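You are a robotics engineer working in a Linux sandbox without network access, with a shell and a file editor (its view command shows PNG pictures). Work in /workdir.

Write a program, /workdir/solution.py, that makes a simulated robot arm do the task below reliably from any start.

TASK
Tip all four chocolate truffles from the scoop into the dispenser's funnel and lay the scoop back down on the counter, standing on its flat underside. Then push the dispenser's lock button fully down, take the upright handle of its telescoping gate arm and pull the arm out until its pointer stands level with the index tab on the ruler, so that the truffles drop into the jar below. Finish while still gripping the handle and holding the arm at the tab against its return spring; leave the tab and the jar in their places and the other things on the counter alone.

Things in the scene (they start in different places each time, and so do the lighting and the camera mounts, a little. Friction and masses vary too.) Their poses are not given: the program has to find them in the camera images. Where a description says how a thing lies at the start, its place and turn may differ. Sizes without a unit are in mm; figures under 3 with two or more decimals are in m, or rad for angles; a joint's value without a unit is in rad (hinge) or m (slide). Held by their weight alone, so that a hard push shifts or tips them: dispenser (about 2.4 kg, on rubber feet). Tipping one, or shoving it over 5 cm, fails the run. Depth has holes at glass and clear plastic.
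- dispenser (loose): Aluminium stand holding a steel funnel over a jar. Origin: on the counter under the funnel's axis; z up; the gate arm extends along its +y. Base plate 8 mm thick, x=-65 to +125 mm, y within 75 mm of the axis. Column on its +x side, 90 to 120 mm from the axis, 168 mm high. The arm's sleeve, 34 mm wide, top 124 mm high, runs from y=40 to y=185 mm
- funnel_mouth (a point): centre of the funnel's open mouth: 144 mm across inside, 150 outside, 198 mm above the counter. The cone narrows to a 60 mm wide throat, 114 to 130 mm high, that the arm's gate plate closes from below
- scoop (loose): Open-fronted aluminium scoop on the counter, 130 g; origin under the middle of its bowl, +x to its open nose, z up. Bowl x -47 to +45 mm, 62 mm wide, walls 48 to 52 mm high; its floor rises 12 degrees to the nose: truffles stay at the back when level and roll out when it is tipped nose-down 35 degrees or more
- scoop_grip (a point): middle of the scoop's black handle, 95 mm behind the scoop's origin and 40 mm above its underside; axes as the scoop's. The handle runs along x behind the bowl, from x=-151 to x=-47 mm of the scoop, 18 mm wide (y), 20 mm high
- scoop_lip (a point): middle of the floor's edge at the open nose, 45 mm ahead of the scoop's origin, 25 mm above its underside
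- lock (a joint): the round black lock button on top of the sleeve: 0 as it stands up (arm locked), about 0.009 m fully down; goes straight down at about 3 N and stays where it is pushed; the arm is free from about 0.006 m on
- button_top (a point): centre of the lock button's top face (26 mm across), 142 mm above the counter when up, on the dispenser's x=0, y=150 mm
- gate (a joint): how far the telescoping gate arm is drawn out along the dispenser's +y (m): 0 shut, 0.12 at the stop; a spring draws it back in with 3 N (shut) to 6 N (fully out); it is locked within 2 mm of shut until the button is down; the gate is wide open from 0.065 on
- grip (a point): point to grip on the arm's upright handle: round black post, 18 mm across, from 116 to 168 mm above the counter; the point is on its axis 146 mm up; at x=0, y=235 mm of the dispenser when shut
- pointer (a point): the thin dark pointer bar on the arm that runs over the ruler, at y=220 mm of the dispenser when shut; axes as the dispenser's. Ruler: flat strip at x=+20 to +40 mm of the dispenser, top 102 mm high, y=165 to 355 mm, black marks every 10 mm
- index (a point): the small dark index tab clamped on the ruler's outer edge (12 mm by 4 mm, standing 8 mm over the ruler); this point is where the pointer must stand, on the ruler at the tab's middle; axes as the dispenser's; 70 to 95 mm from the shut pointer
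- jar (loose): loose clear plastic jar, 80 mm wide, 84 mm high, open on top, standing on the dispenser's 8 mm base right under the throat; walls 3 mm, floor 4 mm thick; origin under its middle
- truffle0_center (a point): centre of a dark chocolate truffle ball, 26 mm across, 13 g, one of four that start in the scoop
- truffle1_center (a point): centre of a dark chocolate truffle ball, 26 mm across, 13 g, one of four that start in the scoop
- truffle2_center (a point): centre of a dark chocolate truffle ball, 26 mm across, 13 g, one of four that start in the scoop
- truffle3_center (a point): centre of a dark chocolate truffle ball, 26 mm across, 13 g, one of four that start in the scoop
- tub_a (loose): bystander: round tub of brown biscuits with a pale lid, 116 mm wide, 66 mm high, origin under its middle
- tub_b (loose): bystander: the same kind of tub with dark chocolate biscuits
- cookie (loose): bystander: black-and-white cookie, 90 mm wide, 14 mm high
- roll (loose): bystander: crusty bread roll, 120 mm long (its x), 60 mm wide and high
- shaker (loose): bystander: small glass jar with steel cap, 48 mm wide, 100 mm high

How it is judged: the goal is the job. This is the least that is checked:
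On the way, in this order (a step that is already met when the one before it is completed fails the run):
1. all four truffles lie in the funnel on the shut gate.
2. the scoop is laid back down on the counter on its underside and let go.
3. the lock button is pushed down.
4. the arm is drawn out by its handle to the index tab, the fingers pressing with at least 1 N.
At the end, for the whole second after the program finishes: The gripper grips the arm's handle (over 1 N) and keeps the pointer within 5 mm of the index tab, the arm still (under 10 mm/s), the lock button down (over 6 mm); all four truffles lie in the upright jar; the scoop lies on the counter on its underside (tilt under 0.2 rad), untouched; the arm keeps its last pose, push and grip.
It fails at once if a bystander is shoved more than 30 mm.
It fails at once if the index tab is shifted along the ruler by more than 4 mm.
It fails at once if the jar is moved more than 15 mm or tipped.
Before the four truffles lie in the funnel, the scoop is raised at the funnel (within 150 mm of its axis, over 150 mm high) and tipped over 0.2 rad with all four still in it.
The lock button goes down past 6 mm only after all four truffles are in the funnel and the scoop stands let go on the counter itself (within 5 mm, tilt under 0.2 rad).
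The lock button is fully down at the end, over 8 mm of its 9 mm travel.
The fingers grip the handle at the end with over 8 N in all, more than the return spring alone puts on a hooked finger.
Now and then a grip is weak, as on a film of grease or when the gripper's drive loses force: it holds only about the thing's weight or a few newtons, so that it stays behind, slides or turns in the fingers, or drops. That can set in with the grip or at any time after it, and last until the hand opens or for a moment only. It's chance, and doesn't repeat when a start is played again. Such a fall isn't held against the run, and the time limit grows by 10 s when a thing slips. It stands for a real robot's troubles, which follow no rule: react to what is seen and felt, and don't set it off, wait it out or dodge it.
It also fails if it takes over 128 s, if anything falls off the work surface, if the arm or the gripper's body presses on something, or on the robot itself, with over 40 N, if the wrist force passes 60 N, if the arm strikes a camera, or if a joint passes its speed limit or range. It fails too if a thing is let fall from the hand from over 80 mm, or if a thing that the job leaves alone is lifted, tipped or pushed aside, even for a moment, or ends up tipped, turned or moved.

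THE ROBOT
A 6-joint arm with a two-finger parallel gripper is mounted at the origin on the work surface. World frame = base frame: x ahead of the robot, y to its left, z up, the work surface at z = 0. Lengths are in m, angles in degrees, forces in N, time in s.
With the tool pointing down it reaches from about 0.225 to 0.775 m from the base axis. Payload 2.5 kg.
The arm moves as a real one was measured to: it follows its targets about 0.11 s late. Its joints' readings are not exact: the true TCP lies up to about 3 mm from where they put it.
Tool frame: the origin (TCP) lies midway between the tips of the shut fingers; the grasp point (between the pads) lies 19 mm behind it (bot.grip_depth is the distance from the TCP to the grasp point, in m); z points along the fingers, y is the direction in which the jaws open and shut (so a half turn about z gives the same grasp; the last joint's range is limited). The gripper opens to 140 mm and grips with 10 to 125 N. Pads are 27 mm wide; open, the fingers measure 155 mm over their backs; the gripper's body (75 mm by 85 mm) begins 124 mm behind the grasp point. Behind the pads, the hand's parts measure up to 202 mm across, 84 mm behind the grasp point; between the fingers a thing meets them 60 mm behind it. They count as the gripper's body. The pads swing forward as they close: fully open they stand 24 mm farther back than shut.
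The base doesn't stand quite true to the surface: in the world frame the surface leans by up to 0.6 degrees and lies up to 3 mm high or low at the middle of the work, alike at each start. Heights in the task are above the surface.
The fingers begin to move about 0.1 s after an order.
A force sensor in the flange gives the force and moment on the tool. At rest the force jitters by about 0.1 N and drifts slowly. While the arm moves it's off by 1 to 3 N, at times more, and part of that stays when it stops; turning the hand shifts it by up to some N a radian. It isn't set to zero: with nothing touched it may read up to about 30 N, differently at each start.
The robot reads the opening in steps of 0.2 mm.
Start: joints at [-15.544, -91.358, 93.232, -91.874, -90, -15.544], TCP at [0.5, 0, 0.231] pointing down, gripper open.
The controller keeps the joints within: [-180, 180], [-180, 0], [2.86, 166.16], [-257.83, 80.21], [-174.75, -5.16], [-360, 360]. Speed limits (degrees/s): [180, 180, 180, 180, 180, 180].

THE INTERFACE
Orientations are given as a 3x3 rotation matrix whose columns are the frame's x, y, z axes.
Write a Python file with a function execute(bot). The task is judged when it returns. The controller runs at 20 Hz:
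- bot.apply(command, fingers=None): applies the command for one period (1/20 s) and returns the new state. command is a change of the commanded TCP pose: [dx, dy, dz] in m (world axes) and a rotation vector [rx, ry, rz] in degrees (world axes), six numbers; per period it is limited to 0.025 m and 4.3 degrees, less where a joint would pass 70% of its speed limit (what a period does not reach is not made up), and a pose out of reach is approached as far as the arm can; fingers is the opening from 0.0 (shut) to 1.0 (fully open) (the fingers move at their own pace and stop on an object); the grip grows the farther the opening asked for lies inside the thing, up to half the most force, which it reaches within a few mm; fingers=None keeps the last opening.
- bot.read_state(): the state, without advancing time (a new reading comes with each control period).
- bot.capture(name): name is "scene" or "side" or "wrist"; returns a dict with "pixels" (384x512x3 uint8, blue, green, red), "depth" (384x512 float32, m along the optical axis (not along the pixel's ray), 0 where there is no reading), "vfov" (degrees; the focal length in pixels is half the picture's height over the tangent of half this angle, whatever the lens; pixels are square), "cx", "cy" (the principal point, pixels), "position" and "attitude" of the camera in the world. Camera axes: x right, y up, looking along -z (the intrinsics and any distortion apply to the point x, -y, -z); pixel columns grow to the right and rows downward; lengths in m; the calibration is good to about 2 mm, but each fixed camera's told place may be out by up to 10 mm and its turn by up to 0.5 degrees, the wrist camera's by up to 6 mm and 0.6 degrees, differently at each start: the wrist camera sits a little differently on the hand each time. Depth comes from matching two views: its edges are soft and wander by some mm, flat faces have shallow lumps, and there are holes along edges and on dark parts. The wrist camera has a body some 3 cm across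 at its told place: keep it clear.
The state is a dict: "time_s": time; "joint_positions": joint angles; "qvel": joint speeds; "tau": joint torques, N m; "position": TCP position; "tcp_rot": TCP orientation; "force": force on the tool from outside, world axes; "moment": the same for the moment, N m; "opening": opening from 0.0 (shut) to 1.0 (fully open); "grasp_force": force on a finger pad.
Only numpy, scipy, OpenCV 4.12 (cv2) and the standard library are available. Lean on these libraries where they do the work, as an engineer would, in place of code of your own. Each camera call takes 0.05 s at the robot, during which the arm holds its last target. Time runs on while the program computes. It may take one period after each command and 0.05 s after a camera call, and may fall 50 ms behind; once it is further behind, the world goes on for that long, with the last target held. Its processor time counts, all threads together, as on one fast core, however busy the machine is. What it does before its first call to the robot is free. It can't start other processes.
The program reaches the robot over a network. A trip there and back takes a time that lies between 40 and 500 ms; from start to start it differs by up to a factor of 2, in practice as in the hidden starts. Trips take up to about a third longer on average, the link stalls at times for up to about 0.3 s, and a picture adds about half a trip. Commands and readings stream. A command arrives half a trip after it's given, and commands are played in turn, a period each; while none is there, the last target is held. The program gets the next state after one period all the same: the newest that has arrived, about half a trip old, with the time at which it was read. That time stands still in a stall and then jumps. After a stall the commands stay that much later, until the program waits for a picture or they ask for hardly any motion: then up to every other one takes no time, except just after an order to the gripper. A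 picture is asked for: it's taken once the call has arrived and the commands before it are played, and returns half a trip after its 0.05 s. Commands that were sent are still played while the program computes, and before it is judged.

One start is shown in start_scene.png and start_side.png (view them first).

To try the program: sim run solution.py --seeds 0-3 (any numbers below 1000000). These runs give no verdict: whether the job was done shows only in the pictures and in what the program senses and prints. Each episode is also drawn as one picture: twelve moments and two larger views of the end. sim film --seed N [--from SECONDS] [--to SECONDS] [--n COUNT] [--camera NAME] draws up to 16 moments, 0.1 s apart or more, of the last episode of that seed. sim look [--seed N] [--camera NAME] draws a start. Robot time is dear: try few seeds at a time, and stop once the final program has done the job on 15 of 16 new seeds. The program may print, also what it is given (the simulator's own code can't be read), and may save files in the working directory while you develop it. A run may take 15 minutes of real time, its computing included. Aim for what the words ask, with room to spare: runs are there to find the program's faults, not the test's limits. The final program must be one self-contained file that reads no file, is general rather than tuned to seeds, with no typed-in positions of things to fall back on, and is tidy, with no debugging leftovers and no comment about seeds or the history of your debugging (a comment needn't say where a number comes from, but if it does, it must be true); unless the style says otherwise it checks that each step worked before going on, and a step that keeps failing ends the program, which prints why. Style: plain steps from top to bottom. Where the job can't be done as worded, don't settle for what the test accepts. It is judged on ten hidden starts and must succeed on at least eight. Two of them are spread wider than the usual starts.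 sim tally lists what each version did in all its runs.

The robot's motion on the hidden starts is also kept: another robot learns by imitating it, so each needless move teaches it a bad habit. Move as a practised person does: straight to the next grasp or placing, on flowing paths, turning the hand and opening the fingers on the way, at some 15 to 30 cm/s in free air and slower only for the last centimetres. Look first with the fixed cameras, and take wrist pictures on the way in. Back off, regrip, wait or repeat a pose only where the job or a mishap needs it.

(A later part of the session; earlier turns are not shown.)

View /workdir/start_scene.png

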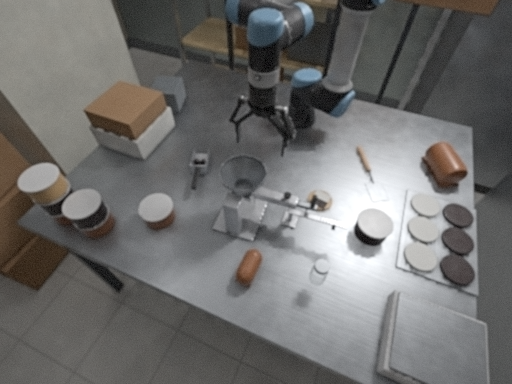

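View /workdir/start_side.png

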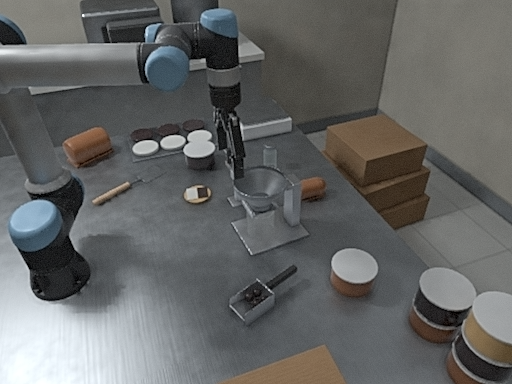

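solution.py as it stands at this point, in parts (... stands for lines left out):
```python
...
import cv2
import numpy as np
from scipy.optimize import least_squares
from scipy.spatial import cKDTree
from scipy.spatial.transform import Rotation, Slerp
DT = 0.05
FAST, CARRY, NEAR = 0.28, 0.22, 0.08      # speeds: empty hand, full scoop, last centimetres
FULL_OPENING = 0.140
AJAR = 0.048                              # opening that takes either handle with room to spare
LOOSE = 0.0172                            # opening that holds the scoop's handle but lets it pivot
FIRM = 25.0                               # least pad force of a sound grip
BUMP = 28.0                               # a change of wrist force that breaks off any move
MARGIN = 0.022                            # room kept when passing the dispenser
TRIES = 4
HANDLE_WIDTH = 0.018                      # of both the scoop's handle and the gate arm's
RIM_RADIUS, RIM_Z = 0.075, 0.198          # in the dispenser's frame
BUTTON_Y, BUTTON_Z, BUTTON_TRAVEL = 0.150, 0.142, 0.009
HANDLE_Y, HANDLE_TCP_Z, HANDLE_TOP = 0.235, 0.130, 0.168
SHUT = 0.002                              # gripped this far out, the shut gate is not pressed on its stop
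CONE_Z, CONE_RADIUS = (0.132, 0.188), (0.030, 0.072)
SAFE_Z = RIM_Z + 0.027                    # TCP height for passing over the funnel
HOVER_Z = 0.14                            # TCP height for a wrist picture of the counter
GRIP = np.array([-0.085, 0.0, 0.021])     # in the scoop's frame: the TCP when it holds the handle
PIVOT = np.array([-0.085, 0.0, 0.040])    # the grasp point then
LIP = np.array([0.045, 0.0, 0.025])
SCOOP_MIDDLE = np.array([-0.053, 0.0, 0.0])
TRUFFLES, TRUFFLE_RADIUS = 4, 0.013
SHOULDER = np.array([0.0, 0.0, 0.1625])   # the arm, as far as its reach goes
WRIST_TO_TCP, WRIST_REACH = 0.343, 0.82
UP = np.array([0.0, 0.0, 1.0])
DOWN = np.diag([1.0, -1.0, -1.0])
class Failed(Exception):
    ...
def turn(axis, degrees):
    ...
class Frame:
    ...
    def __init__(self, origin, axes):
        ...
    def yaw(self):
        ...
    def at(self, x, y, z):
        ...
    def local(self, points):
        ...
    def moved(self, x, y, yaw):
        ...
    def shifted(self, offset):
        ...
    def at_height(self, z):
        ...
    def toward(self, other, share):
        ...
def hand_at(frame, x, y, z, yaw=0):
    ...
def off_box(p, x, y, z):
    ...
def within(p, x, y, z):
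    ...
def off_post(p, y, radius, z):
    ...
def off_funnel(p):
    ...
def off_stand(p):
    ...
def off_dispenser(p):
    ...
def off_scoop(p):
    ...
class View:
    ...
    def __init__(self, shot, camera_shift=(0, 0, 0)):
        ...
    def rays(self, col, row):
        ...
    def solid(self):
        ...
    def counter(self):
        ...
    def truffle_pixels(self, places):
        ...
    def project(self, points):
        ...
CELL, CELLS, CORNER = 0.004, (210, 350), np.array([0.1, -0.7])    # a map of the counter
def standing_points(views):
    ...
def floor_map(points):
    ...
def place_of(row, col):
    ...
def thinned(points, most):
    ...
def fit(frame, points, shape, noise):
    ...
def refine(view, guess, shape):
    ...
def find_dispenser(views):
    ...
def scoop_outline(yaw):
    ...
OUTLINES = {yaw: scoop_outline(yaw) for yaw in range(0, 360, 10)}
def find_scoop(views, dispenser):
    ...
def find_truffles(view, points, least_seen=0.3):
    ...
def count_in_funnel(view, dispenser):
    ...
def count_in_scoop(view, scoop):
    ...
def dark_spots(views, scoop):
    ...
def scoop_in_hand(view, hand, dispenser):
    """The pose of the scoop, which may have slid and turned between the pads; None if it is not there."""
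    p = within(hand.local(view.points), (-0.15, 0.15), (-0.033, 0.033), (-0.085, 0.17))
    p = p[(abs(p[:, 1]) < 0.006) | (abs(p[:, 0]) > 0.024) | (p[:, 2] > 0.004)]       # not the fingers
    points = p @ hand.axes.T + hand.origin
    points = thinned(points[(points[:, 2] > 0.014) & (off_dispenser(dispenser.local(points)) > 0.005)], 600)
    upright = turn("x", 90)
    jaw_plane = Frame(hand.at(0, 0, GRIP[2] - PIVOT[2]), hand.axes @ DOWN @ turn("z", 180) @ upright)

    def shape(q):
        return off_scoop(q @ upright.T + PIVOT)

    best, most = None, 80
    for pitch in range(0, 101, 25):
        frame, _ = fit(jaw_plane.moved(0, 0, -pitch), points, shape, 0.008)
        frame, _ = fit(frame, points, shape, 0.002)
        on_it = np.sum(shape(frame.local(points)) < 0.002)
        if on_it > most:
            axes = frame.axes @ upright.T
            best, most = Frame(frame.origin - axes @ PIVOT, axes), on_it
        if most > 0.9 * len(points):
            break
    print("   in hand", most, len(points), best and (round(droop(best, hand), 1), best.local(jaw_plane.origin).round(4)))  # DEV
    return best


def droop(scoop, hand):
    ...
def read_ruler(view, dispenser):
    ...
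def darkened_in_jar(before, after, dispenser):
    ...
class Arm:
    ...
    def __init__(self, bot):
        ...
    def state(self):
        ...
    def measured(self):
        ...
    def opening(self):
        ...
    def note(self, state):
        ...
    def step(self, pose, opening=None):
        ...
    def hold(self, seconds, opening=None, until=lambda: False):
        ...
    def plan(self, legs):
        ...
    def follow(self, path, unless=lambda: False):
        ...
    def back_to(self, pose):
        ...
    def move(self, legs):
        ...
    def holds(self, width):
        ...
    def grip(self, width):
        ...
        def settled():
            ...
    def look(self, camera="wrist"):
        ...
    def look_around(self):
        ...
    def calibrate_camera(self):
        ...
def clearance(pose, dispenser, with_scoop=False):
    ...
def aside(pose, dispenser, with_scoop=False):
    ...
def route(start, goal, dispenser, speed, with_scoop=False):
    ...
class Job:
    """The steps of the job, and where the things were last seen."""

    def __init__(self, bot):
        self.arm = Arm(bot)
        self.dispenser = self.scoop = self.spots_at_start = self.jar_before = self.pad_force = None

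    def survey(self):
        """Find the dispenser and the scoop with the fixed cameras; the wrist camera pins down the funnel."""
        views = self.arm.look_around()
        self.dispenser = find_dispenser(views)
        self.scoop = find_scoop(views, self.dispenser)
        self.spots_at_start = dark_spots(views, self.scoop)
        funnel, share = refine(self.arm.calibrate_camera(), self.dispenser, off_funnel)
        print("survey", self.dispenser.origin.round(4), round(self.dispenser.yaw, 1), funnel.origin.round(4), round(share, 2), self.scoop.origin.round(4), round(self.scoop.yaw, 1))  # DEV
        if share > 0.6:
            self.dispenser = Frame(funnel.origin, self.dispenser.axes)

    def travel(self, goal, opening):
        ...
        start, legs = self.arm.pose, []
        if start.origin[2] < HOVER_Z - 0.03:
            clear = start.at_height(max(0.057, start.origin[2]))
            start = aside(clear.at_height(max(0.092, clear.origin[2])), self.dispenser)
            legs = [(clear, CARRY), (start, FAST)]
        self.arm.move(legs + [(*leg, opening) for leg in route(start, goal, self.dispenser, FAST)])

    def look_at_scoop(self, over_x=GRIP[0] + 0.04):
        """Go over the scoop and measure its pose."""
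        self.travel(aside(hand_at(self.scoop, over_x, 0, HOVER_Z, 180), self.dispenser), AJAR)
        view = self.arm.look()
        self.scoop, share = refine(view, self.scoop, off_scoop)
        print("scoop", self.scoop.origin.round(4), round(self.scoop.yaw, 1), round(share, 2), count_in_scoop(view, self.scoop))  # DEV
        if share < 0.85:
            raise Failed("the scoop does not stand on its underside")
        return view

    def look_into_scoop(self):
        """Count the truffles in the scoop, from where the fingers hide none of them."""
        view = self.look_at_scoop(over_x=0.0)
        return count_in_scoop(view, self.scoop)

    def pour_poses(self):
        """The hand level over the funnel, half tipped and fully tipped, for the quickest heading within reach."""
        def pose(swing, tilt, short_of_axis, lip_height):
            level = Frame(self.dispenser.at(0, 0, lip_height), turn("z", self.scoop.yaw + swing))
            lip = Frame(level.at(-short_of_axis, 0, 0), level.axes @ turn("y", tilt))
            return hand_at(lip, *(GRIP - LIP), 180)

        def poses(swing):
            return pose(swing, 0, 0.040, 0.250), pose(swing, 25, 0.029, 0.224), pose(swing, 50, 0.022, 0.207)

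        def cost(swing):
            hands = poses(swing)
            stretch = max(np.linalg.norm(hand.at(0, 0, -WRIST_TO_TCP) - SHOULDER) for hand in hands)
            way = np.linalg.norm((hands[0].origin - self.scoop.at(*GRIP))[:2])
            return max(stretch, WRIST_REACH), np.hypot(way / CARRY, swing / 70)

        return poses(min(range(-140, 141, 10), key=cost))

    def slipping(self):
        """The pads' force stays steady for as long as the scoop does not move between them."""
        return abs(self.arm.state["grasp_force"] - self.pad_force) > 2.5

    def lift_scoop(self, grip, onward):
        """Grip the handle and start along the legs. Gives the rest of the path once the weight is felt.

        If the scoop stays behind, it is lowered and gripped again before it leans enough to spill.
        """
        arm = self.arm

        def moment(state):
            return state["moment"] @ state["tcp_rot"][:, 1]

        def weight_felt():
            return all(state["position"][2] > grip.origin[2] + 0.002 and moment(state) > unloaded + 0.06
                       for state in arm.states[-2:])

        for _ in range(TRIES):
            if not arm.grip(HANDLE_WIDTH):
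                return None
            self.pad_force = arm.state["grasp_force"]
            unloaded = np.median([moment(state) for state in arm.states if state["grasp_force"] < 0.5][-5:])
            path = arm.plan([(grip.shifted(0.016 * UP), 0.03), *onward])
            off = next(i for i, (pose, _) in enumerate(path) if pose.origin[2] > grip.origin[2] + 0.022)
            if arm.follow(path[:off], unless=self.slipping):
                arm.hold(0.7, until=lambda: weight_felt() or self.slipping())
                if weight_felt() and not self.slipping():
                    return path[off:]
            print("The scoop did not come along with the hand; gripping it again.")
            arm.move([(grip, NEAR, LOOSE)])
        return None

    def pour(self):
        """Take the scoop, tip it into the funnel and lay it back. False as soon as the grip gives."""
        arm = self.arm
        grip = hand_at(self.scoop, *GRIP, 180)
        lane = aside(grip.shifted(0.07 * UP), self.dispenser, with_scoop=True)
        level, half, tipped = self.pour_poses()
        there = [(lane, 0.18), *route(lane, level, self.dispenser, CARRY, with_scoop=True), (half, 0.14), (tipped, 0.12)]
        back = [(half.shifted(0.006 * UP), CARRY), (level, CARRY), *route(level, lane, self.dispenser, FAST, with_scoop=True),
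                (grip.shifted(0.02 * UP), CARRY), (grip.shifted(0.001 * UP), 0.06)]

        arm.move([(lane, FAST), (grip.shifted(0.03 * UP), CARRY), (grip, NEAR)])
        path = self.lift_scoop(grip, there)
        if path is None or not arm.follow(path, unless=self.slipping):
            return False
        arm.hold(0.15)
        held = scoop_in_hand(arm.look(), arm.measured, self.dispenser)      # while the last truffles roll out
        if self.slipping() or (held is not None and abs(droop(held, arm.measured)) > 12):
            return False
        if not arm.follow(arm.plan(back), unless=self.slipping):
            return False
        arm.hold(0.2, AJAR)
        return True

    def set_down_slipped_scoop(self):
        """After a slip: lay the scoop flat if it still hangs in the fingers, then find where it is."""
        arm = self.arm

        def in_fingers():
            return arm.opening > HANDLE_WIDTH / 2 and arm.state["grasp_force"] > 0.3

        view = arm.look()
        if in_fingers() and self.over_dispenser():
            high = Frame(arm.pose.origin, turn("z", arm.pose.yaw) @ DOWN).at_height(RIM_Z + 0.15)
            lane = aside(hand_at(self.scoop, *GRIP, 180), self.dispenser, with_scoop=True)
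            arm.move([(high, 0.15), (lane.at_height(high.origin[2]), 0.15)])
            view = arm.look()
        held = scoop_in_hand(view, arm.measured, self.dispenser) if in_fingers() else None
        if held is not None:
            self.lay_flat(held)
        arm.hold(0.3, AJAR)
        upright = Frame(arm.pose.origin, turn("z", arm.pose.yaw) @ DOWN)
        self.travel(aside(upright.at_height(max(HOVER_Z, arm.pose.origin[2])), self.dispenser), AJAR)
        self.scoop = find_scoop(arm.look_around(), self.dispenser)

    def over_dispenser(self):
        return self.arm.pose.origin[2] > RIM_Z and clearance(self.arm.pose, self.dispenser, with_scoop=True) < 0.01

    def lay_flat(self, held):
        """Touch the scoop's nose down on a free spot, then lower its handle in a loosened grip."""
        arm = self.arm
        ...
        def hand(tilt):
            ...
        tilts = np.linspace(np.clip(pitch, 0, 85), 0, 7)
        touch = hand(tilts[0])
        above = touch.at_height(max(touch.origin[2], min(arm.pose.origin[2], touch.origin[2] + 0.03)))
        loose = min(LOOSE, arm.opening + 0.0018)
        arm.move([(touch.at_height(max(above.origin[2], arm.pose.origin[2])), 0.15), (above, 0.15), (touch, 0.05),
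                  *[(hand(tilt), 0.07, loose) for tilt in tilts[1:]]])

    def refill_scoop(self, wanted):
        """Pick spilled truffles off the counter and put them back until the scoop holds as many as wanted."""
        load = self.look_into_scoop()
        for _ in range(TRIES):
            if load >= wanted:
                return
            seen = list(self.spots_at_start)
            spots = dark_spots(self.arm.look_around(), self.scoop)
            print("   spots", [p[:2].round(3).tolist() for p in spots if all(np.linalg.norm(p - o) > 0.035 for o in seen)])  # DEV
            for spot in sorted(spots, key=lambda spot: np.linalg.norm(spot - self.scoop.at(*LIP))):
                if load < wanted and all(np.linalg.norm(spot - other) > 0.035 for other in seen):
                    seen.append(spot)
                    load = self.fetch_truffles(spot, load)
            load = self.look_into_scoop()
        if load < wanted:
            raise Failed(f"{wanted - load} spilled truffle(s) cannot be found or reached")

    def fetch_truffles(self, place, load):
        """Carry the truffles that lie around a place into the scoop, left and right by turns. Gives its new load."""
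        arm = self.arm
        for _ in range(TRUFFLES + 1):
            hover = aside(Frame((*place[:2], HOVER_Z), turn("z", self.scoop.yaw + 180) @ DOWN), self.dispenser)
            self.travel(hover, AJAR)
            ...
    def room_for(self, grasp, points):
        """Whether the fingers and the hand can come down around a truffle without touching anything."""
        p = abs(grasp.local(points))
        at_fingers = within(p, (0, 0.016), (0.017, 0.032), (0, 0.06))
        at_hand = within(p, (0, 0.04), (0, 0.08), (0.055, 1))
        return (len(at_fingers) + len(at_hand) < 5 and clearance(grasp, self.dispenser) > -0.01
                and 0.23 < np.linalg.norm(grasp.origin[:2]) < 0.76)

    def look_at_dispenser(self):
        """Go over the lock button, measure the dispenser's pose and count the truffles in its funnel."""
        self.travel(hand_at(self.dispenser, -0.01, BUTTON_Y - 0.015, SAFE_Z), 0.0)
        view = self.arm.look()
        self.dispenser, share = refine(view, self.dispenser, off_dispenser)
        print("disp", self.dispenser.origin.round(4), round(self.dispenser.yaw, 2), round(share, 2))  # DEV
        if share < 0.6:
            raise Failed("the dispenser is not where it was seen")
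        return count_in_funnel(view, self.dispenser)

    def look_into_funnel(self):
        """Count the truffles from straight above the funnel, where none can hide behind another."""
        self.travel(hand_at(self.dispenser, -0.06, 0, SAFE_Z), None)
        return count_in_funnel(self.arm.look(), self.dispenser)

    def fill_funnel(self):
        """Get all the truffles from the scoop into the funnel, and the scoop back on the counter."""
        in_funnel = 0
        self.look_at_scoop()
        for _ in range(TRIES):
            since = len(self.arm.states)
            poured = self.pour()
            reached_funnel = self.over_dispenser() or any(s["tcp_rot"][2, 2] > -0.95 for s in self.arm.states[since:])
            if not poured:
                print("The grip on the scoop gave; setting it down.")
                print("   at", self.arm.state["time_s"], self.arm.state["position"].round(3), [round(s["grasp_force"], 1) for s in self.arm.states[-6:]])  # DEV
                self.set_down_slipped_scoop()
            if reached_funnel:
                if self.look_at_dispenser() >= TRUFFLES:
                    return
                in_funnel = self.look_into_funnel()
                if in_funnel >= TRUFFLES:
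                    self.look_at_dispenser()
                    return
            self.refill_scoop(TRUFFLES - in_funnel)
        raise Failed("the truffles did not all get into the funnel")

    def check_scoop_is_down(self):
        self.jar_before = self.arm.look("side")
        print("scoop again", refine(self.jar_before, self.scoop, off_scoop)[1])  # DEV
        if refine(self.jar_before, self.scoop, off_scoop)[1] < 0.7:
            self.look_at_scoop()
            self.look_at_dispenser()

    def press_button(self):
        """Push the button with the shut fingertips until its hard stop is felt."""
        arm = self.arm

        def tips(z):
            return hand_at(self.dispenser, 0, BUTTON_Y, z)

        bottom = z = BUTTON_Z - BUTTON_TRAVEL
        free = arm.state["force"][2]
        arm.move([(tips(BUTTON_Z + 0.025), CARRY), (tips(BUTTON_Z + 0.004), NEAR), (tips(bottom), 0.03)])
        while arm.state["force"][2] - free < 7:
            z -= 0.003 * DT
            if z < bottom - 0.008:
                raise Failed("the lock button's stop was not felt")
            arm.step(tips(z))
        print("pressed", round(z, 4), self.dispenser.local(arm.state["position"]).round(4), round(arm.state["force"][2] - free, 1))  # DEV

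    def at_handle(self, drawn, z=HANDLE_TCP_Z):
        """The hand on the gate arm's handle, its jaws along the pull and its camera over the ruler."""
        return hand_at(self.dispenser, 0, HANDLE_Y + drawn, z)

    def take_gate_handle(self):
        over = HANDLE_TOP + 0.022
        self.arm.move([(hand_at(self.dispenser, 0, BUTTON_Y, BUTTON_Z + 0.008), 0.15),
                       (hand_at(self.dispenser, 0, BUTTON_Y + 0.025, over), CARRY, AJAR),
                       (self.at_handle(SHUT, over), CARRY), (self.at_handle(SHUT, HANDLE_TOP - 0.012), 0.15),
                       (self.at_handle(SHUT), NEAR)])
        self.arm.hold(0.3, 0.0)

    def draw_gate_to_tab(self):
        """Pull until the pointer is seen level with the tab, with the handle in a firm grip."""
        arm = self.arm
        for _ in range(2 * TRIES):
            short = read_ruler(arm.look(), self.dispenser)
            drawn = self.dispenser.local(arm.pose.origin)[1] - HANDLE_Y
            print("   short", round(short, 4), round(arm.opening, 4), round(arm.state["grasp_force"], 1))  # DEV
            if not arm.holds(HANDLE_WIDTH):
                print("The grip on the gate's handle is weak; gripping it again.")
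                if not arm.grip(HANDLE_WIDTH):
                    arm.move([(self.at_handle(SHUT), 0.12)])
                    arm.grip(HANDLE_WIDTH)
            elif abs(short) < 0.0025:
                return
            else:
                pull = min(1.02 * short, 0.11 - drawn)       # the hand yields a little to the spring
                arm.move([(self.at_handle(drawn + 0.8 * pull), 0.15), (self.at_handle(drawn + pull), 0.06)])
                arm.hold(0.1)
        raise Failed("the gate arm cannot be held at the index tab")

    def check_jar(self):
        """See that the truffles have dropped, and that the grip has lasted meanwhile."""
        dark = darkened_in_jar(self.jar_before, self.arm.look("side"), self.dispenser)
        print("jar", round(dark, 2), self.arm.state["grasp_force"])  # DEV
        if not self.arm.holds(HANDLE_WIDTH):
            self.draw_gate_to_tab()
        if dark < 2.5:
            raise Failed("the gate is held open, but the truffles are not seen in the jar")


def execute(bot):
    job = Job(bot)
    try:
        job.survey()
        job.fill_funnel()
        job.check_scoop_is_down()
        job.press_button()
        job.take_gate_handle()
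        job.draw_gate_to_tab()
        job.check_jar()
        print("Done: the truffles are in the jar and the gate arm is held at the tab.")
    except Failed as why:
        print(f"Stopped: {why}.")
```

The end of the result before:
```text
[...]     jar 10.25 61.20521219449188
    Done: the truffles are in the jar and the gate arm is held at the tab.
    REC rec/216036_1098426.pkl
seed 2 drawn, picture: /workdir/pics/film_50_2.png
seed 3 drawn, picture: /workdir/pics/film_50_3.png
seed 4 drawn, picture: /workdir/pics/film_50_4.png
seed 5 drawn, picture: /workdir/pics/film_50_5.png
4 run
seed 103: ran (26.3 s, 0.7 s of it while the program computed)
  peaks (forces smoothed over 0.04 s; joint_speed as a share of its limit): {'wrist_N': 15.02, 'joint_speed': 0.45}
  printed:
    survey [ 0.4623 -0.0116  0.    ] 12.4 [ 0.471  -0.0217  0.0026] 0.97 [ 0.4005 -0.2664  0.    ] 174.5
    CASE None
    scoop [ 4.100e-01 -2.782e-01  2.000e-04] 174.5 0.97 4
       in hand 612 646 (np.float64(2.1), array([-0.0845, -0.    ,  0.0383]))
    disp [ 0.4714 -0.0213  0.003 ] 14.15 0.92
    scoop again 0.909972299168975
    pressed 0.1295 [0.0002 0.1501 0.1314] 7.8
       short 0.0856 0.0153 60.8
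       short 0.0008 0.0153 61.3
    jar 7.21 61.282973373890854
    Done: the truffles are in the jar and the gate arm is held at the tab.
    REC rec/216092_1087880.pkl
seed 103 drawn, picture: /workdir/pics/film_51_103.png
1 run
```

```bash
cd /workdir; python3 - <<'E'
import re
s=open('solution.py').read()
def rep(a,b,n=1):
    global s
    assert s.count(a)>=1,a
    s=s.replace(a,b)
rep('''between the pads; None if it is not there."""''','''between the pads."""''')
rep("best, most = None, 80","best, most = None, -1")
rep("(held is not None and abs(droop(held, arm.measured)) > 12)","abs(droop(held, arm.measured)) > 12")
rep('''        held = scoop_in_hand(view, arm.measured, self.dispenser) if in_fingers() else None
        if held is not None:
            self.lay_flat(held)
''','''        if in_fingers():
            self.lay_flat(scoop_in_hand(view, arm.measured, self.dispenser))
''')
# order the job's methods: the steps first, the mishaps after them
a=s.index('    def survey(self)');b=s.index('def execute')
parts=re.split(r'(?m)^(?=    def )',s[a:b]);M={re.match(r'    def (\w+)',p).group(1):p.rstrip()+'\n\n' for p in parts if p.strip()}
groups=[('Step 1: find the things.',['survey']),
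('Step 2: tip the truffles into the funnel and lay the scoop back.',['fill_funnel','travel','look_at_scoop','pour','pour_poses','lift_scoop','slipping','look_at_dispenser','check_scoop_is_down']),
('Step 3: unlock the gate arm.',['press_button']),
('Step 4: draw the arm out to the tab and hold it there.',['at_handle','take_gate_handle','draw_gate_to_tab','check_jar']),
('After a slip or a spill.',['over_dispenser','set_down_slipped_scoop','lay_flat','look_into_funnel','look_into_scoop','refill_scoop','fetch_truffles','room_for'])]
assert sorted(sum((g for _,g in groups),[]))==sorted(M)
s=s[:a]+''.join(f'    # {t}\n\n'+''.join(M[n] for n in g) for t,g in groups)+'\n'+s[b:]
open('solution.py','w').write(s)
E
cp solution.py withdev.py; grep -v "# DEV" withdev.py > solution.py; awk 'length>120{print FILENAME": "FNR": "length}' solution.py; cat solution.py
```

```bash
cd /workdir; mkinj(){ cat withdev.py rec.txt inj.txt | sed "s/__CASES__/$1/" > dev.py; }
mkinj "{1105874:('grip',0,999,17.9,1),1098426:('grip',0,999,17.9,1)}"
sim run dev.py --seeds 4-5 | grep -v "ball\|ruler"
```

```text
solution.py: 325: 123
solution.py: 611: 121
solution.py: 612: 126
solution.py: 789: 124
"""Tip the truffles into the dispenser, unlock its gate arm and hold the arm at the index tab.

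Lengths are in m, angles in degrees, forces in N. The steps are listed in execute() at the end.
"""
import cv2
import numpy as np
from scipy.optimize import least_squares
from scipy.spatial import cKDTree
from scipy.spatial.transform import Rotation, Slerp

DT = 0.05
FAST, CARRY, NEAR = 0.28, 0.22, 0.08      # speeds: empty hand, full scoop, last centimetres
FULL_OPENING = 0.140
AJAR = 0.048                              # opening that takes either handle with room to spare
LOOSE = 0.0172                            # opening that holds the scoop's handle but lets it pivot
FIRM = 25.0                               # least pad force of a sound grip
BUMP = 28.0                               # a change of wrist force that breaks off any move
MARGIN = 0.022                            # room kept when passing the dispenser
TRIES = 4
HANDLE_WIDTH = 0.018                      # of both the scoop's handle and the gate arm's

RIM_RADIUS, RIM_Z = 0.075, 0.198          # in the dispenser's frame
BUTTON_Y, BUTTON_Z, BUTTON_TRAVEL = 0.150, 0.142, 0.009
HANDLE_Y, HANDLE_TCP_Z, HANDLE_TOP = 0.235, 0.130, 0.168
SHUT = 0.002                              # gripped this far out, the shut gate is not pressed on its stop
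CONE_Z, CONE_RADIUS = (0.132, 0.188), (0.030, 0.072)
SAFE_Z = RIM_Z + 0.027                    # TCP height for passing over the funnel
HOVER_Z = 0.14                            # TCP height for a wrist picture of the counter

GRIP = np.array([-0.085, 0.0, 0.021])     # in the scoop's frame: the TCP when it holds the handle
PIVOT = np.array([-0.085, 0.0, 0.040])    # the grasp point then
LIP = np.array([0.045, 0.0, 0.025])
SCOOP_MIDDLE = np.array([-0.053, 0.0, 0.0])
TRUFFLES, TRUFFLE_RADIUS = 4, 0.013

SHOULDER = np.array([0.0, 0.0, 0.1625])   # the arm, as far as its reach goes
WRIST_TO_TCP, WRIST_REACH = 0.343, 0.82

UP = np.array([0.0, 0.0, 1.0])
DOWN = np.diag([1.0, -1.0, -1.0])


class Failed(Exception):
    """A step cannot be done; the message says why."""


# ---------------------------------------------------------------- geometry

def turn(axis, degrees):
    return Rotation.from_euler(axis, degrees, degrees=True).as_matrix()


class Frame:
    """A rigid pose: an origin and a 3x3 matrix of axes."""

    def __init__(self, origin, axes):
        self.origin, self.axes = np.asarray(origin, float), np.asarray(axes, float)

    @property
    def yaw(self):
        return np.degrees(np.arctan2(self.axes[1, 0], self.axes[0, 0]))

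    def at(self, x, y, z):
        return self.origin + self.axes @ (x, y, z)

    def local(self, points):
        return (points - self.origin) @ self.axes

    def moved(self, x, y, yaw):
        return Frame(self.at(x, y, 0), self.axes @ turn("z", yaw))

    def shifted(self, offset):
        return Frame(self.origin + offset, self.axes)

    def at_height(self, z):
        return Frame((*self.origin[:2], z), self.axes)

    def toward(self, other, share):
        spin = Rotation.from_matrix(other.axes @ self.axes.T) ** share
        return Frame(self.origin + share * (other.origin - self.origin), spin.as_matrix() @ self.axes)


def hand_at(frame, x, y, z, yaw=0):
    """The tool pointing down at a point of a thing's frame, its camera on the side given by yaw."""
    return Frame(frame.at(x, y, z), frame.axes @ turn("z", yaw) @ DOWN)


# ---------------------------------------------------------------- shapes: distances of points from them

def off_box(p, x, y, z):
    low, high = np.transpose((x, y, z))
    return np.linalg.norm(p - np.clip(p, low, high), axis=1)


def within(p, x, y, z):
    return p[off_box(p, x, y, z) == 0]


def off_post(p, y, radius, z):
    return np.hypot(np.maximum(np.hypot(p[:, 0], p[:, 1] - y) - radius, 0), p[:, 2] - np.clip(p[:, 2], *z))


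def off_funnel(p):
    """The cone and the short upright collar on top of it."""
    section = np.c_[np.hypot(p[:, 0], p[:, 1]), p[:, 2]]
    throat, collar = np.transpose((CONE_RADIUS, CONE_Z))
    wall = collar - throat
    on_cone = throat + np.outer(np.clip((section - throat) @ wall / (wall @ wall), 0, 1), wall)
    on_collar = np.clip(section, collar, (RIM_RADIUS, RIM_Z))
    return np.minimum(np.linalg.norm(section - on_cone, axis=1), np.linalg.norm(section - on_collar, axis=1))


def off_stand(p):
    """The parts that show the dispenser's turn: sleeve, ruler, column, button and handle."""
    return np.minimum.reduce([
        off_box(p, (-0.017, 0.017), (0.040, 0.185), (0.104, 0.124)),
        off_box(p, (0.020, 0.040), (0.165, 0.355), (0.098, 0.102)),
        off_box(p, (0.090, 0.120), (-0.025, 0.025), (0.008, 0.168)),
        off_post(p, BUTTON_Y, 0.013, (0.124, BUTTON_Z)),
        off_post(p, HANDLE_Y, 0.009, (0.116, HANDLE_TOP))])


def off_dispenser(p):
    return np.minimum(off_funnel(p), off_stand(p))


def off_scoop(p):
    """Handle, side walls, back wall, sloping floor and the room that the truffles fill."""
    folded = np.c_[p[:, 0], abs(p[:, 1]), p[:, 2]]
    levelled = p - np.outer((p[:, 0] - LIP[0]) * np.tan(np.radians(12)), UP)
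    return np.minimum.reduce([
        off_box(p, (-0.151, -0.047), (-0.009, 0.009), (0.030, 0.050)),
        off_box(folded, (-0.047, 0.045), (0.029, 0.031), (0, 0.050)),
        off_box(p, (-0.047, -0.045), (-0.031, 0.031), (0, 0.050)),
        off_box(levelled, (-0.047, 0.045), (-0.031, 0.031), (0.023, 0.025)),
        off_box(p, (-0.045, 0.005), (-0.027, 0.027), (0, 0.040))])


# ---------------------------------------------------------------- seeing

class View:
    """One depth picture as points in the world."""

    def __init__(self, shot, camera_shift=(0, 0, 0)):
        depth, axes = shot["depth"], np.asarray(shot["attitude"])
        self.pixels, self.centre = shot["pixels"], np.array([shot["cx"], shot["cy"]])
        self.camera = Frame(shot["position"] + axes @ camera_shift, axes)
        self.focal = depth.shape[0] / 2 / np.tan(np.radians(shot["vfov"]) / 2)
        self.depth, self.has_depth = depth, depth > 0
        row, col = np.nonzero(self.has_depth)
        self.points = self.camera.origin + self.rays(col, row) * depth[row, col, None]

    def rays(self, col, row):
        """World directions through pixels, scaled to unit depth."""
        rays = np.c_[col - self.centre[0], self.centre[1] - row, np.full(len(row), -self.focal)]
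        return rays / self.focal @ self.camera.axes.T

    def solid(self):
        """Which points lie on surfaces, and not in the fringes that soft depth edges leave in the air."""
        return cv2.morphologyEx(self.depth, cv2.MORPH_GRADIENT, np.ones((3, 3)))[self.has_depth] < 0.008

    def counter(self):
        """A frame that lies in the counter's plane as this picture shows it."""
        p = within(self.points[::11], (-0.05, 0.85), (-0.6, 0.6), (-0.03, 0.03))
        terms = np.c_[p[:, :2], np.ones(len(p))]
        plane = np.array([0, 0, np.median(p[:, 2])])
        for band in (0.012, 0.006, 0.004, 0.003, 0.003):
            near = abs(p[:, 2] - terms @ plane) < band
            plane = np.linalg.lstsq(terms[near], p[near, 2], rcond=None)[0]
        return Frame((0, 0, plane[2]), Rotation.from_rotvec((plane[1], -plane[0], 0)).as_matrix())

    def truffle_pixels(self, places):
        """The area that a truffle covers in the picture at a place."""
        return np.pi * (TRUFFLE_RADIUS * self.focal / self.camera.local(places)[..., 2]) ** 2

    def project(self, points):
        p = self.camera.local(points)
        return self.centre + self.focal * p[:, :2] * (-1, 1) / p[:, 2:]


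CELL, CELLS, CORNER = 0.004, (210, 350), np.array([0.1, -0.7])    # a map of the counter


def standing_points(views):
    """What stands on the counter, with z as the height above it."""
    p = np.vstack([view.counter().local(view.points) for view in views])
    p = within(p, (0.1, 0.93), (-0.69, 0.69), (0.012, RIM_Z + 0.012))
    return p[np.hypot(p[:, 0], p[:, 1]) > 0.2]


def floor_map(points):
    counts = np.histogram2d(*((points[:, :2] - CORNER) / CELL).T, bins=CELLS, range=[(0, n) for n in CELLS])[0]
    return (counts > 0).astype(np.float32)


def place_of(row, col):
    return CORNER + np.array([row + 0.5, col + 0.5]) * CELL


def thinned(points, most):
    return points[::max(1, len(points) // most)]


def fit(frame, points, shape, noise):
    """Slide and turn a frame until the points near its shape lie on it. Also gives the share that do."""
    local = frame.local(points)
    local = thinned(local[shape(local) < 6 * noise], 500)
    if len(local) < 40:
        return frame, 0.0
    found = least_squares(lambda v: shape((local - (v[0], v[1], 0)) @ turn("z", v[2])), np.zeros(3),
                          loss="cauchy", f_scale=noise, x_scale=(0.01, 0.01, 4), ftol=1e-4, max_nfev=25)
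    return frame.moved(*found.x), np.mean(found.fun < 2 * noise)


def refine(view, guess, shape):
    """A thing's pose from one picture, given roughly where it stands, and how well it fits."""
    counter = view.counter()
    frame = counter.moved(*counter.local(guess.origin)[:2], guess.yaw)
    points = within(counter.local(view.points), (0, 1), (-1, 1), (0.016, RIM_Z + 0.005))
    points = thinned(points, 12000) @ counter.axes.T + counter.origin
    for noise in (0.0045, 0.002):
        frame, share = fit(frame, points, shape, noise)
    return frame, share


def find_dispenser(views):
    """The funnel's rings give the axis, the stand around it gives the turn."""
    points = standing_points(views)
    radius = np.hypot(*np.mgrid[-24:25, -24:25]) * CELL
    votes = 0
    for height in np.arange(0.150, RIM_Z, 0.010):
        ring = np.interp(height, CONE_Z, CONE_RADIUS)
        kernel = 1.0 * (abs(radius - ring) < 0.007) - (abs(radius - ring) > 0.015)
        votes = votes + cv2.filter2D(floor_map(points[abs(points[:, 2] - height) < 0.005]), -1, kernel)
    axis = place_of(*np.unravel_index(np.argmax(votes), CELLS))
    span = np.linalg.norm(points[:, :2] - axis, axis=1)
    near = (span < 0.37) & (points[:, 2] > 0.09)
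    stand = thinned(points[near & (span > 0.09)], 400)
    frame = max((Frame((*axis, 0), turn("z", yaw)) for yaw in range(0, 360, 4)),
                key=lambda f: np.sum(off_stand(f.local(stand)) < 0.012))
    frame, share = fit(frame, points[near], off_dispenser, 0.004)
    if share < 0.35:
        raise Failed("the dispenser is not to be seen")
    return frame


def scoop_outline(yaw):
    """A kernel, centred on the scoop's middle, that asks for its outline with free counter around it."""
    q = np.c_[np.mgrid[-28:29, -28:29].reshape(2, -1).T * CELL, np.zeros(57 * 57)] @ turn("z", yaw) + SCOOP_MIDDLE
    handle = off_box(q, (-0.151, -0.047), (-0.009, 0.009), (0, 0))
    bowl = off_box(q, (-0.047, 0.045), (-0.031, 0.031), (0, 0))
    around = abs(np.minimum(handle, bowl) - 0.022) < 0.009
    parts = (handle == 0, 0.5), (bowl == 0, 0.5), (around, -1.5)
    return sum(weight * part / part.sum() for part, weight in parts).reshape(57, 57)


OUTLINES = {yaw: scoop_outline(yaw) for yaw in range(0, 360, 10)}


def find_scoop(views, dispenser):
    """Match the scoop's outline in each view, fit its shape at the best few places and take the best."""
    found = []
    for view in views:
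        p = standing_points([view])
        p = p[(p[:, 2] > 0.018) & (p[:, 2] < 0.075)]
        p = p[off_box(dispenser.local(p), (-0.08, 0.135), (-0.075, 0.075), (0, 1)) > 0]
        taken = cv2.morphologyEx(floor_map(p), cv2.MORPH_CLOSE, np.ones((2, 2)))
        scores = np.array([cv2.filter2D(taken, -1, outline) for outline in OUTLINES.values()])
        for _ in range(3):
            which, row, col = np.unravel_index(np.argmax(scores), scores.shape)
            middle = Frame((*place_of(row, col), 0), turn("z", list(OUTLINES)[which]))
            frame, share = fit(middle.moved(-SCOOP_MIDDLE[0], 0, 0), p, off_scoop, 0.003)
            found.append((scores[which, row, col] + share, frame))
            scores[:, max(row - 15, 0):row + 15, max(col - 15, 0):col + 15] = 0
    score, frame = max(found, key=lambda match: match[0])
    if score < 1.45:
        raise Failed("the scoop is not to be seen standing on the counter")
    return frame


def find_truffles(view, points, least_seen=0.3):
    """Centres of the truffle-sized balls, each seen by at least that share, among some of a view's points."""
    found = []
    while len(points) > 20:
        rays = points - view.camera.origin
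        centres = thinned(points + TRUFFLE_RADIUS * rays / np.linalg.norm(rays, axis=1)[:, None], 1200)
        tree = cKDTree(points)
        outer, inner, core = (tree.query_ball_point(centres, TRUFFLE_RADIUS + margin, return_length=True)
                              for margin in (0.0015, -0.0015, -0.003))
        covered = (outer - inner - 3 * core) / view.truffle_pixels(centres)
        if covered.max() < least_seen:
            break
        found.append(centres[np.argmax(covered)])
        points = points[np.linalg.norm(points - found[-1], axis=1) > TRUFFLE_RADIUS + 0.003]
    return found


def count_in_funnel(view, dispenser):
    p = dispenser.local(view.points)
    inside = np.hypot(p[:, 0], p[:, 1]) < np.interp(p[:, 2], (0.136, 0.192), (0.030, 0.072))
    return len(find_truffles(view, view.points[inside & (p[:, 2] > 0.116) & (p[:, 2] < 0.18)]))


def count_in_scoop(view, scoop):
    p = scoop.local(view.points)
    over_floor = p[:, 2] > LIP[2] + (p[:, 0] - LIP[0]) * np.tan(np.radians(12)) + 0.006
    inside = off_box(p, (-0.042, 0.045), (-0.027, 0.027), (0, 0.065)) == 0
    return len(find_truffles(view, view.points[inside & over_floor]))


def dark_spots(views, scoop):
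    """Places within reach where something small and dark lies on the counter, outside the scoop."""
    places = []
    for view in views:
        grey = cv2.cvtColor(view.pixels, cv2.COLOR_BGR2GRAY)
        high = np.zeros(grey.shape, np.uint8)
        high[view.has_depth] = abs(view.points[:, 2]) > 0.05
        dark = (grey < 0.6 * cv2.medianBlur(grey, 31)) & (cv2.dilate(high, np.ones((5, 5))) == 0)
        dark = cv2.morphologyEx(dark.astype(np.uint8), cv2.MORPH_OPEN, np.ones((3, 3)))
        _, _, stats, middles = cv2.connectedComponentsWithStats(dark)
        for area, ray in zip(stats[1:, cv2.CC_STAT_AREA], view.rays(*middles[1:].T)):
            depth = (TRUFFLE_RADIUS - view.camera.origin[2]) / ray[2]
            place = view.camera.origin + depth * ray
            in_reach = place[0] > 0 and 0.2 < np.linalg.norm(place[:2]) < 0.78
            if in_reach and 0.4 < area / view.truffle_pixels(place) < 6 and off_scoop(scoop.local(place[None]))[0] > 0.025:
                places.append(place)
    return places


def scoop_in_hand(view, hand, dispenser):
    """The pose of the scoop, which may have slid and turned between the pads."""
    p = within(hand.local(view.points), (-0.15, 0.15), (-0.033, 0.033), (-0.085, 0.17))
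< truncated lines 337-589 >
...       raise Failed("the truffles did not all get into the funnel")

    def travel(self, goal, opening):
        """Take the empty hand to a pose, rising clear first if it is low, and set the fingers on the way."""
        start, legs = self.arm.pose, []
        if start.origin[2] < HOVER_Z - 0.03:
            clear = start.at_height(max(0.057, start.origin[2]))
            start = aside(clear.at_height(max(0.092, clear.origin[2])), self.dispenser)
            legs = [(clear, CARRY), (start, FAST)]
        self.arm.move(legs + [(*leg, opening) for leg in route(start, goal, self.dispenser, FAST)])

    def look_at_scoop(self, over_x=GRIP[0] + 0.04):
        """Go over the scoop and measure its pose."""
        self.travel(aside(hand_at(self.scoop, over_x, 0, HOVER_Z, 180), self.dispenser), AJAR)
        view = self.arm.look()
        self.scoop, share = refine(view, self.scoop, off_scoop)
        if share < 0.85:
            raise Failed("the scoop does not stand on its underside")
        return view

    def pour(self):
        """Take the scoop, tip it into the funnel and lay it back. False as soon as the grip gives."""
        arm = self.arm
        grip = hand_at(self.scoop, *GRIP, 180)
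        lane = aside(grip.shifted(0.07 * UP), self.dispenser, with_scoop=True)
        level, half, tipped = self.pour_poses()
        there = [(lane, 0.18), *route(lane, level, self.dispenser, CARRY, with_scoop=True), (half, 0.14), (tipped, 0.12)]
        back = [(half.shifted(0.006 * UP), CARRY), (level, CARRY), *route(level, lane, self.dispenser, FAST, with_scoop=True),
                (grip.shifted(0.02 * UP), CARRY), (grip.shifted(0.001 * UP), 0.06)]

        arm.move([(lane, FAST), (grip.shifted(0.03 * UP), CARRY), (grip, NEAR)])
        path = self.lift_scoop(grip, there)
        if path is None or not arm.follow(path, unless=self.slipping):
            return False
        arm.hold(0.15)
        held = scoop_in_hand(arm.look(), arm.measured, self.dispenser)      # while the last truffles roll out
        if self.slipping() or abs(droop(held, arm.measured)) > 12:
            return False
        if not arm.follow(arm.plan(back), unless=self.slipping):
            return False
        arm.hold(0.2, AJAR)
        return True

    def pour_poses(self):
        """The hand level over the funnel, half tipped and fully tipped, for the quickest heading within reach."""
        def pose(swing, tilt, short_of_axis, lip_height):
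            level = Frame(self.dispenser.at(0, 0, lip_height), turn("z", self.scoop.yaw + swing))
            lip = Frame(level.at(-short_of_axis, 0, 0), level.axes @ turn("y", tilt))
            return hand_at(lip, *(GRIP - LIP), 180)

        def poses(swing):
            return pose(swing, 0, 0.040, 0.250), pose(swing, 25, 0.029, 0.224), pose(swing, 50, 0.022, 0.207)

        def cost(swing):
            hands = poses(swing)
            stretch = max(np.linalg.norm(hand.at(0, 0, -WRIST_TO_TCP) - SHOULDER) for hand in hands)
            way = np.linalg.norm((hands[0].origin - self.scoop.at(*GRIP))[:2])
            return max(stretch, WRIST_REACH), np.hypot(way / CARRY, swing / 70)

        return poses(min(range(-140, 141, 10), key=cost))

    def lift_scoop(self, grip, onward):
        """Grip the handle and start along the legs. Gives the rest of the path once the weight is felt.

        If the scoop stays behind, it is lowered and gripped again before it leans enough to spill.
        """
        arm = self.arm

        def moment(state):
            return state["moment"] @ state["tcp_rot"][:, 1]

        def weight_felt():
            return all(state["position"][2] > grip.origin[2] + 0.002 and moment(state) > unloaded + 0.06
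                       for state in arm.states[-2:])

        for _ in range(TRIES):
            if not arm.grip(HANDLE_WIDTH):
                return None
            self.pad_force = arm.state["grasp_force"]
            unloaded = np.median([moment(state) for state in arm.states if state["grasp_force"] < 0.5][-5:])
            path = arm.plan([(grip.shifted(0.016 * UP), 0.03), *onward])
            off = next(i for i, (pose, _) in enumerate(path) if pose.origin[2] > grip.origin[2] + 0.022)
            if arm.follow(path[:off], unless=self.slipping):
                arm.hold(0.7, until=lambda: weight_felt() or self.slipping())
                if weight_felt() and not self.slipping():
                    return path[off:]
            print("The scoop did not come along with the hand; gripping it again.")
            arm.move([(grip, NEAR, LOOSE)])
        return None

    def slipping(self):
        """The pads' force stays steady for as long as the scoop does not move between them."""
        return abs(self.arm.state["grasp_force"] - self.pad_force) > 2.5

    def look_at_dispenser(self):
        """Go over the lock button, measure the dispenser's pose and count the truffles in its funnel."""
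        self.travel(hand_at(self.dispenser, -0.01, BUTTON_Y - 0.015, SAFE_Z), 0.0)
        view = self.arm.look()
        self.dispenser, share = refine(view, self.dispenser, off_dispenser)
        if share < 0.6:
            raise Failed("the dispenser is not where it was seen")
        return count_in_funnel(view, self.dispenser)

    def check_scoop_is_down(self):
        self.jar_before = self.arm.look("side")
        if refine(self.jar_before, self.scoop, off_scoop)[1] < 0.7:
            self.look_at_scoop()
            self.look_at_dispenser()

    # Step 3: unlock the gate arm.

    def press_button(self):
        """Push the button with the shut fingertips until its hard stop is felt."""
        arm = self.arm

        def tips(z):
            return hand_at(self.dispenser, 0, BUTTON_Y, z)

        bottom = z = BUTTON_Z - BUTTON_TRAVEL
        free = arm.state["force"][2]
        arm.move([(tips(BUTTON_Z + 0.025), CARRY), (tips(BUTTON_Z + 0.004), NEAR), (tips(bottom), 0.03)])
        while arm.state["force"][2] - free < 7:
            z -= 0.003 * DT
            if z < bottom - 0.008:
                raise Failed("the lock button's stop was not felt")
            arm.step(tips(z))

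    # Step 4: draw the arm out to the tab and hold it there.

    def at_handle(self, drawn, z=HANDLE_TCP_Z):
        """The hand on the gate arm's handle, its jaws along the pull and its camera over the ruler."""
        return hand_at(self.dispenser, 0, HANDLE_Y + drawn, z)

    def take_gate_handle(self):
        over = HANDLE_TOP + 0.022
        self.arm.move([(hand_at(self.dispenser, 0, BUTTON_Y, BUTTON_Z + 0.008), 0.15),
                       (hand_at(self.dispenser, 0, BUTTON_Y + 0.025, over), CARRY, AJAR),
                       (self.at_handle(SHUT, over), CARRY), (self.at_handle(SHUT, HANDLE_TOP - 0.012), 0.15),
                       (self.at_handle(SHUT), NEAR)])
        self.arm.hold(0.3, 0.0)

    def draw_gate_to_tab(self):
        """Pull until the pointer is seen level with the tab, with the handle in a firm grip."""
        arm = self.arm
        for _ in range(2 * TRIES):
            short = read_ruler(arm.look(), self.dispenser)
            drawn = self.dispenser.local(arm.pose.origin)[1] - HANDLE_Y
            if not arm.holds(HANDLE_WIDTH):
                print("The grip on the gate's handle is weak; gripping it again.")
                if not arm.grip(HANDLE_WIDTH):
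                    arm.move([(self.at_handle(SHUT), 0.12)])
                    arm.grip(HANDLE_WIDTH)
            elif abs(short) < 0.0025:
                return
            else:
                pull = min(1.02 * short, 0.11 - drawn)       # the hand yields a little to the spring
                arm.move([(self.at_handle(drawn + 0.8 * pull), 0.15), (self.at_handle(drawn + pull), 0.06)])
                arm.hold(0.1)
        raise Failed("the gate arm cannot be held at the index tab")

    def check_jar(self):
        """See that the truffles have dropped, and that the grip has lasted meanwhile."""
        dark = darkened_in_jar(self.jar_before, self.arm.look("side"), self.dispenser)
        if not self.arm.holds(HANDLE_WIDTH):
            self.draw_gate_to_tab()
        if dark < 2.5:
            raise Failed("the gate is held open, but the truffles are not seen in the jar")

    # After a slip or a spill.

    def over_dispenser(self):
        return self.arm.pose.origin[2] > RIM_Z and clearance(self.arm.pose, self.dispenser, with_scoop=True) < 0.01

    def set_down_slipped_scoop(self):
        """After a slip: lay the scoop flat if it still hangs in the fingers, then find where it is."""
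        arm = self.arm

        def in_fingers():
            return arm.opening > HANDLE_WIDTH / 2 and arm.state["grasp_force"] > 0.3

        view = arm.look()
        if in_fingers() and self.over_dispenser():
            high = Frame(arm.pose.origin, turn("z", arm.pose.yaw) @ DOWN).at_height(RIM_Z + 0.15)
            lane = aside(hand_at(self.scoop, *GRIP, 180), self.dispenser, with_scoop=True)
            arm.move([(high, 0.15), (lane.at_height(high.origin[2]), 0.15)])
            view = arm.look()
        if in_fingers():
            self.lay_flat(scoop_in_hand(view, arm.measured, self.dispenser))
        arm.hold(0.3, AJAR)
        upright = Frame(arm.pose.origin, turn("z", arm.pose.yaw) @ DOWN)
        self.travel(aside(upright.at_height(max(HOVER_Z, arm.pose.origin[2])), self.dispenser), AJAR)
        self.scoop = find_scoop(arm.look_around(), self.dispenser)

    def lay_flat(self, held):
        """Touch the scoop's nose down on a free spot, then lower its handle in a loosened grip."""
        arm = self.arm
        pitch = droop(held, arm.measured)
        pivot = held.local(arm.measured.at(0, 0, GRIP[2] - PIVOT[2])) * (1, 0, 1)
        if arm.pose.origin[2] > 0.09:
            points = standing_points(arm.look_around())
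            points = points[(points[:, 2] < 0.07) & (off_scoop(held.local(points)) > 0.025)]
            offsets = sorted(np.mgrid[-3:4, -3:4].reshape(2, -1).T * 0.025, key=np.linalg.norm)
            spots = [self.scoop.moved(x, y, 0) for x, y in offsets]
            spots = [s for s in spots if clearance(hand_at(s, *GRIP, 180), self.dispenser, with_scoop=True) > 0.005]
            self.scoop = min(spots, key=lambda s: len(within(s.local(points), (-0.16, 0.06), (-0.045, 0.045), (0, 1))) // 8)

        def hand(tilt):
            nose = Frame(self.scoop.at(LIP[0], 0, 0), self.scoop.axes @ turn("y", tilt))
            tcp = nose.at(*(pivot - (LIP[0], 0, 0))) + (GRIP[2] - PIVOT[2]) * UP
            return Frame((*tcp[:2], max(tcp[2], 0.008)), hand_at(self.scoop, 0, 0, 0, 180).axes)

        tilts = np.linspace(np.clip(pitch, 0, 85), 0, 7)
        touch = hand(tilts[0])
        above = touch.at_height(max(touch.origin[2], min(arm.pose.origin[2], touch.origin[2] + 0.03)))
        loose = min(LOOSE, arm.opening + 0.0018)
        arm.move([(touch.at_height(max(above.origin[2], arm.pose.origin[2])), 0.15), (above, 0.15), (touch, 0.05),
                  *[(hand(tilt), 0.07, loose) for tilt in tilts[1:]]])

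    def look_into_funnel(self):
        """Count the truffles from straight above the funnel, where none can hide behind another."""
        self.travel(hand_at(self.dispenser, -0.06, 0, SAFE_Z), None)
        return count_in_funnel(self.arm.look(), self.dispenser)

    def look_into_scoop(self):
        """Count the truffles in the scoop, from where the fingers hide none of them."""
        view = self.look_at_scoop(over_x=0.0)
        return count_in_scoop(view, self.scoop)

    def refill_scoop(self, wanted):
        """Pick spilled truffles off the counter and put them back until the scoop holds as many as wanted."""
        load = self.look_into_scoop()
        for _ in range(TRIES):
            if load >= wanted:
                return
            seen = list(self.spots_at_start)
            spots = dark_spots(self.arm.look_around(), self.scoop)
            for spot in sorted(spots, key=lambda spot: np.linalg.norm(spot - self.scoop.at(*LIP))):
                if load < wanted and all(np.linalg.norm(spot - other) > 0.035 for other in seen):
                    seen.append(spot)
                    load = self.fetch_truffles(spot, load)
            load = self.look_into_scoop()
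        if load < wanted:
            raise Failed(f"{wanted - load} spilled truffle(s) cannot be found or reached")

    def fetch_truffles(self, place, load):
        """Carry the truffles that lie around a place into the scoop, left and right by turns. Gives its new load."""
        arm = self.arm
        for _ in range(TRUFFLES + 1):
            hover = aside(Frame((*place[:2], HOVER_Z), turn("z", self.scoop.yaw + 180) @ DOWN), self.dispenser)
            self.travel(hover, AJAR)
            view = arm.look()
            counter = view.counter()
            height = counter.local(view.points)[:, 2]
            near = np.linalg.norm(view.points[:, :2] - place[:2], axis=1) < 0.06
            loose = near & (height > 0.012) & (height < 0.04) & (off_scoop(self.scoop.local(view.points)) > 0.005)
            balls = find_truffles(view, view.points[loose], least_seen=0.55)
            around = thinned(view.points[view.solid() & (height > 0.012) & (height < HOVER_Z - 0.02)], 4000)
            grasps = [hand_at(counter, *counter.local(ball)[:2], 0.005, hover.yaw + swing)
                      for swing in sorted(range(-90, 91, 15), key=abs) for ball in balls]
            grasps = [grasp for grasp in grasps if self.room_for(grasp, around)]
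            if not grasps:
                break
            lane = aside(grasps[0].at_height(0.08), self.dispenser)
            arm.move([(lane, FAST, 0.040), (grasps[0].at_height(0.035), CARRY), (grasps[0], NEAR)])
            if arm.grip(2 * TRUFFLE_RADIUS):
                drop = hand_at(self.scoop, 0.022, 0.012 * (-1) ** load, 0.056, 180)
                self.travel(aside(drop.at_height(0.10), self.dispenser), None)
                arm.move([(drop, 0.15)])
                load += int(arm.holds(2 * TRUFFLE_RADIUS))
            arm.hold(0.3, AJAR)
            if len(balls) == 1:
                break
        return load

    def room_for(self, grasp, points):
        """Whether the fingers and the hand can come down around a truffle without touching anything."""
        p = abs(grasp.local(points))
        at_fingers = within(p, (0, 0.016), (0.017, 0.032), (0, 0.06))
        at_hand = within(p, (0, 0.04), (0, 0.08), (0.055, 1))
        return (len(at_fingers) + len(at_hand) < 5 and clearance(grasp, self.dispenser) > -0.01
                and 0.23 < np.linalg.norm(grasp.origin[:2]) < 0.76)


def execute(bot):
    job = Job(bot)
    try:
        job.survey()
        job.fill_funnel()
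        job.check_scoop_is_down()
        job.press_button()
        job.take_gate_handle()
        job.draw_gate_to_tab()
        job.check_jar()
        print("Done: the truffles are in the jar and the gate arm is held at the tab.")
    except Failed as why:
        print(f"Stopped: {why}.")
```

```text
seed 4: ran (27.28 s, 0.65 s of it while the program computed)
  peaks (forces smoothed over 0.04 s; joint_speed as a share of its limit): {'wrist_N': 10.93, 'joint_speed': 0.49}
  printed:
    survey [0.4912 0.0119 0.    ] -4.1 [0.4946 0.0145 0.0021] 0.98 [ 0.4891 -0.17    0.    ] 177.8
    CASE ('grip', 0, 999, 17.9, 1)
    scoop [ 0.4929 -0.1696  0.0005] 178.0 0.98 4
    INJECT 4.75
    The scoop did not come along with the hand; gripping it again.
       in hand 610 643 (np.float64(1.2), array([-0.0845, -0.    ,  0.0384]))
    disp [0.4965 0.0152 0.002 ] -3.17 0.92
    scoop again 0.9011627906976745
    pressed 0.1307 [0.0002 0.1501 0.1323] 7.3
       short 0.089 0.0153 60.8
       short 0.0008 0.0153 61.0
    jar 4.78 61.02607526583597
    Done: the truffles are in the jar and the gate arm is held at the tab.
    REC rec/216177_1105874.pkl
seed 5: ran (78.8 s, 1.69 s of it while the program computed)
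  peaks (forces smoothed over 0.04 s; joint_speed as a share of its limit): {'wrist_N': 10.86, 'joint_speed': 0.5}
  printed:
    survey [0.4929 0.0086 0.    ] 0.4 [0.4928 0.0118 0.0015] 0.98 [ 0.4944 -0.1629  0.    ] -176.0
    CASE ('grip', 0, 999, 17.9, 1)
    scoop [ 4.895e-01 -1.579e-01  2.000e-04] -177.5 0.98 4
    INJECT 4.375
       in hand 597 678 (np.float64(37.7), array([-0.1008,  0.    ,  0.0523]))
    The grip on the scoop gave; setting it down.
       at 9.85 [ 0.589 -0.038  0.305] [61.0, 61.0, 61.0, 61.0, 61.0, 1.2]
       in hand 564 603 (np.float64(72.6), array([-0.0677, -0.    ,  0.0543]))
    disp [0.4932 0.0119 0.0019] 0.85 0.93
    scoop [ 5.054e-01 -1.573e-01  3.000e-04] -177.8 0.98 0
       spots [[0.291, -0.164], [0.417, -0.165], [0.111, 0.555], [0.406, -0.166], [0.278, -0.166]]
       fetch [ 0.417 -0.165  0.013] 2 11
       fetch [ 0.417 -0.165  0.013] 1 13
       fetch [ 0.291 -0.164  0.013] 2 10
       fetch [ 0.291 -0.164  0.013] 1 13
       fetch [0.111 0.555 0.013] 0 0
    scoop [ 5.045e-01 -1.572e-01  3.000e-04] -178.2 0.93 4
       in hand 580 614 (np.float64(2.6), array([-0.0848,  0.    ,  0.0365]))
    disp [0.4931 0.0119 0.0019] 0.95 0.93
    scoop again 0.9077212806026366
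    pressed 0.1313 [0.0002 0.1502 0.1327] 7.1
       short 0.0706 0.0153 60.8
       short 0.0 0.0153 61.2
    jar 9.51 61.24329403411366
    Done: the truffles are in the jar and the gate arm is held at the tab.
    REC rec/216268_1098426.pkl
seed 4 drawn, picture: /workdir/pics/film_53_4.png
seed 5 drawn, picture: /workdir/pics/film_53_5.png
2 run
```

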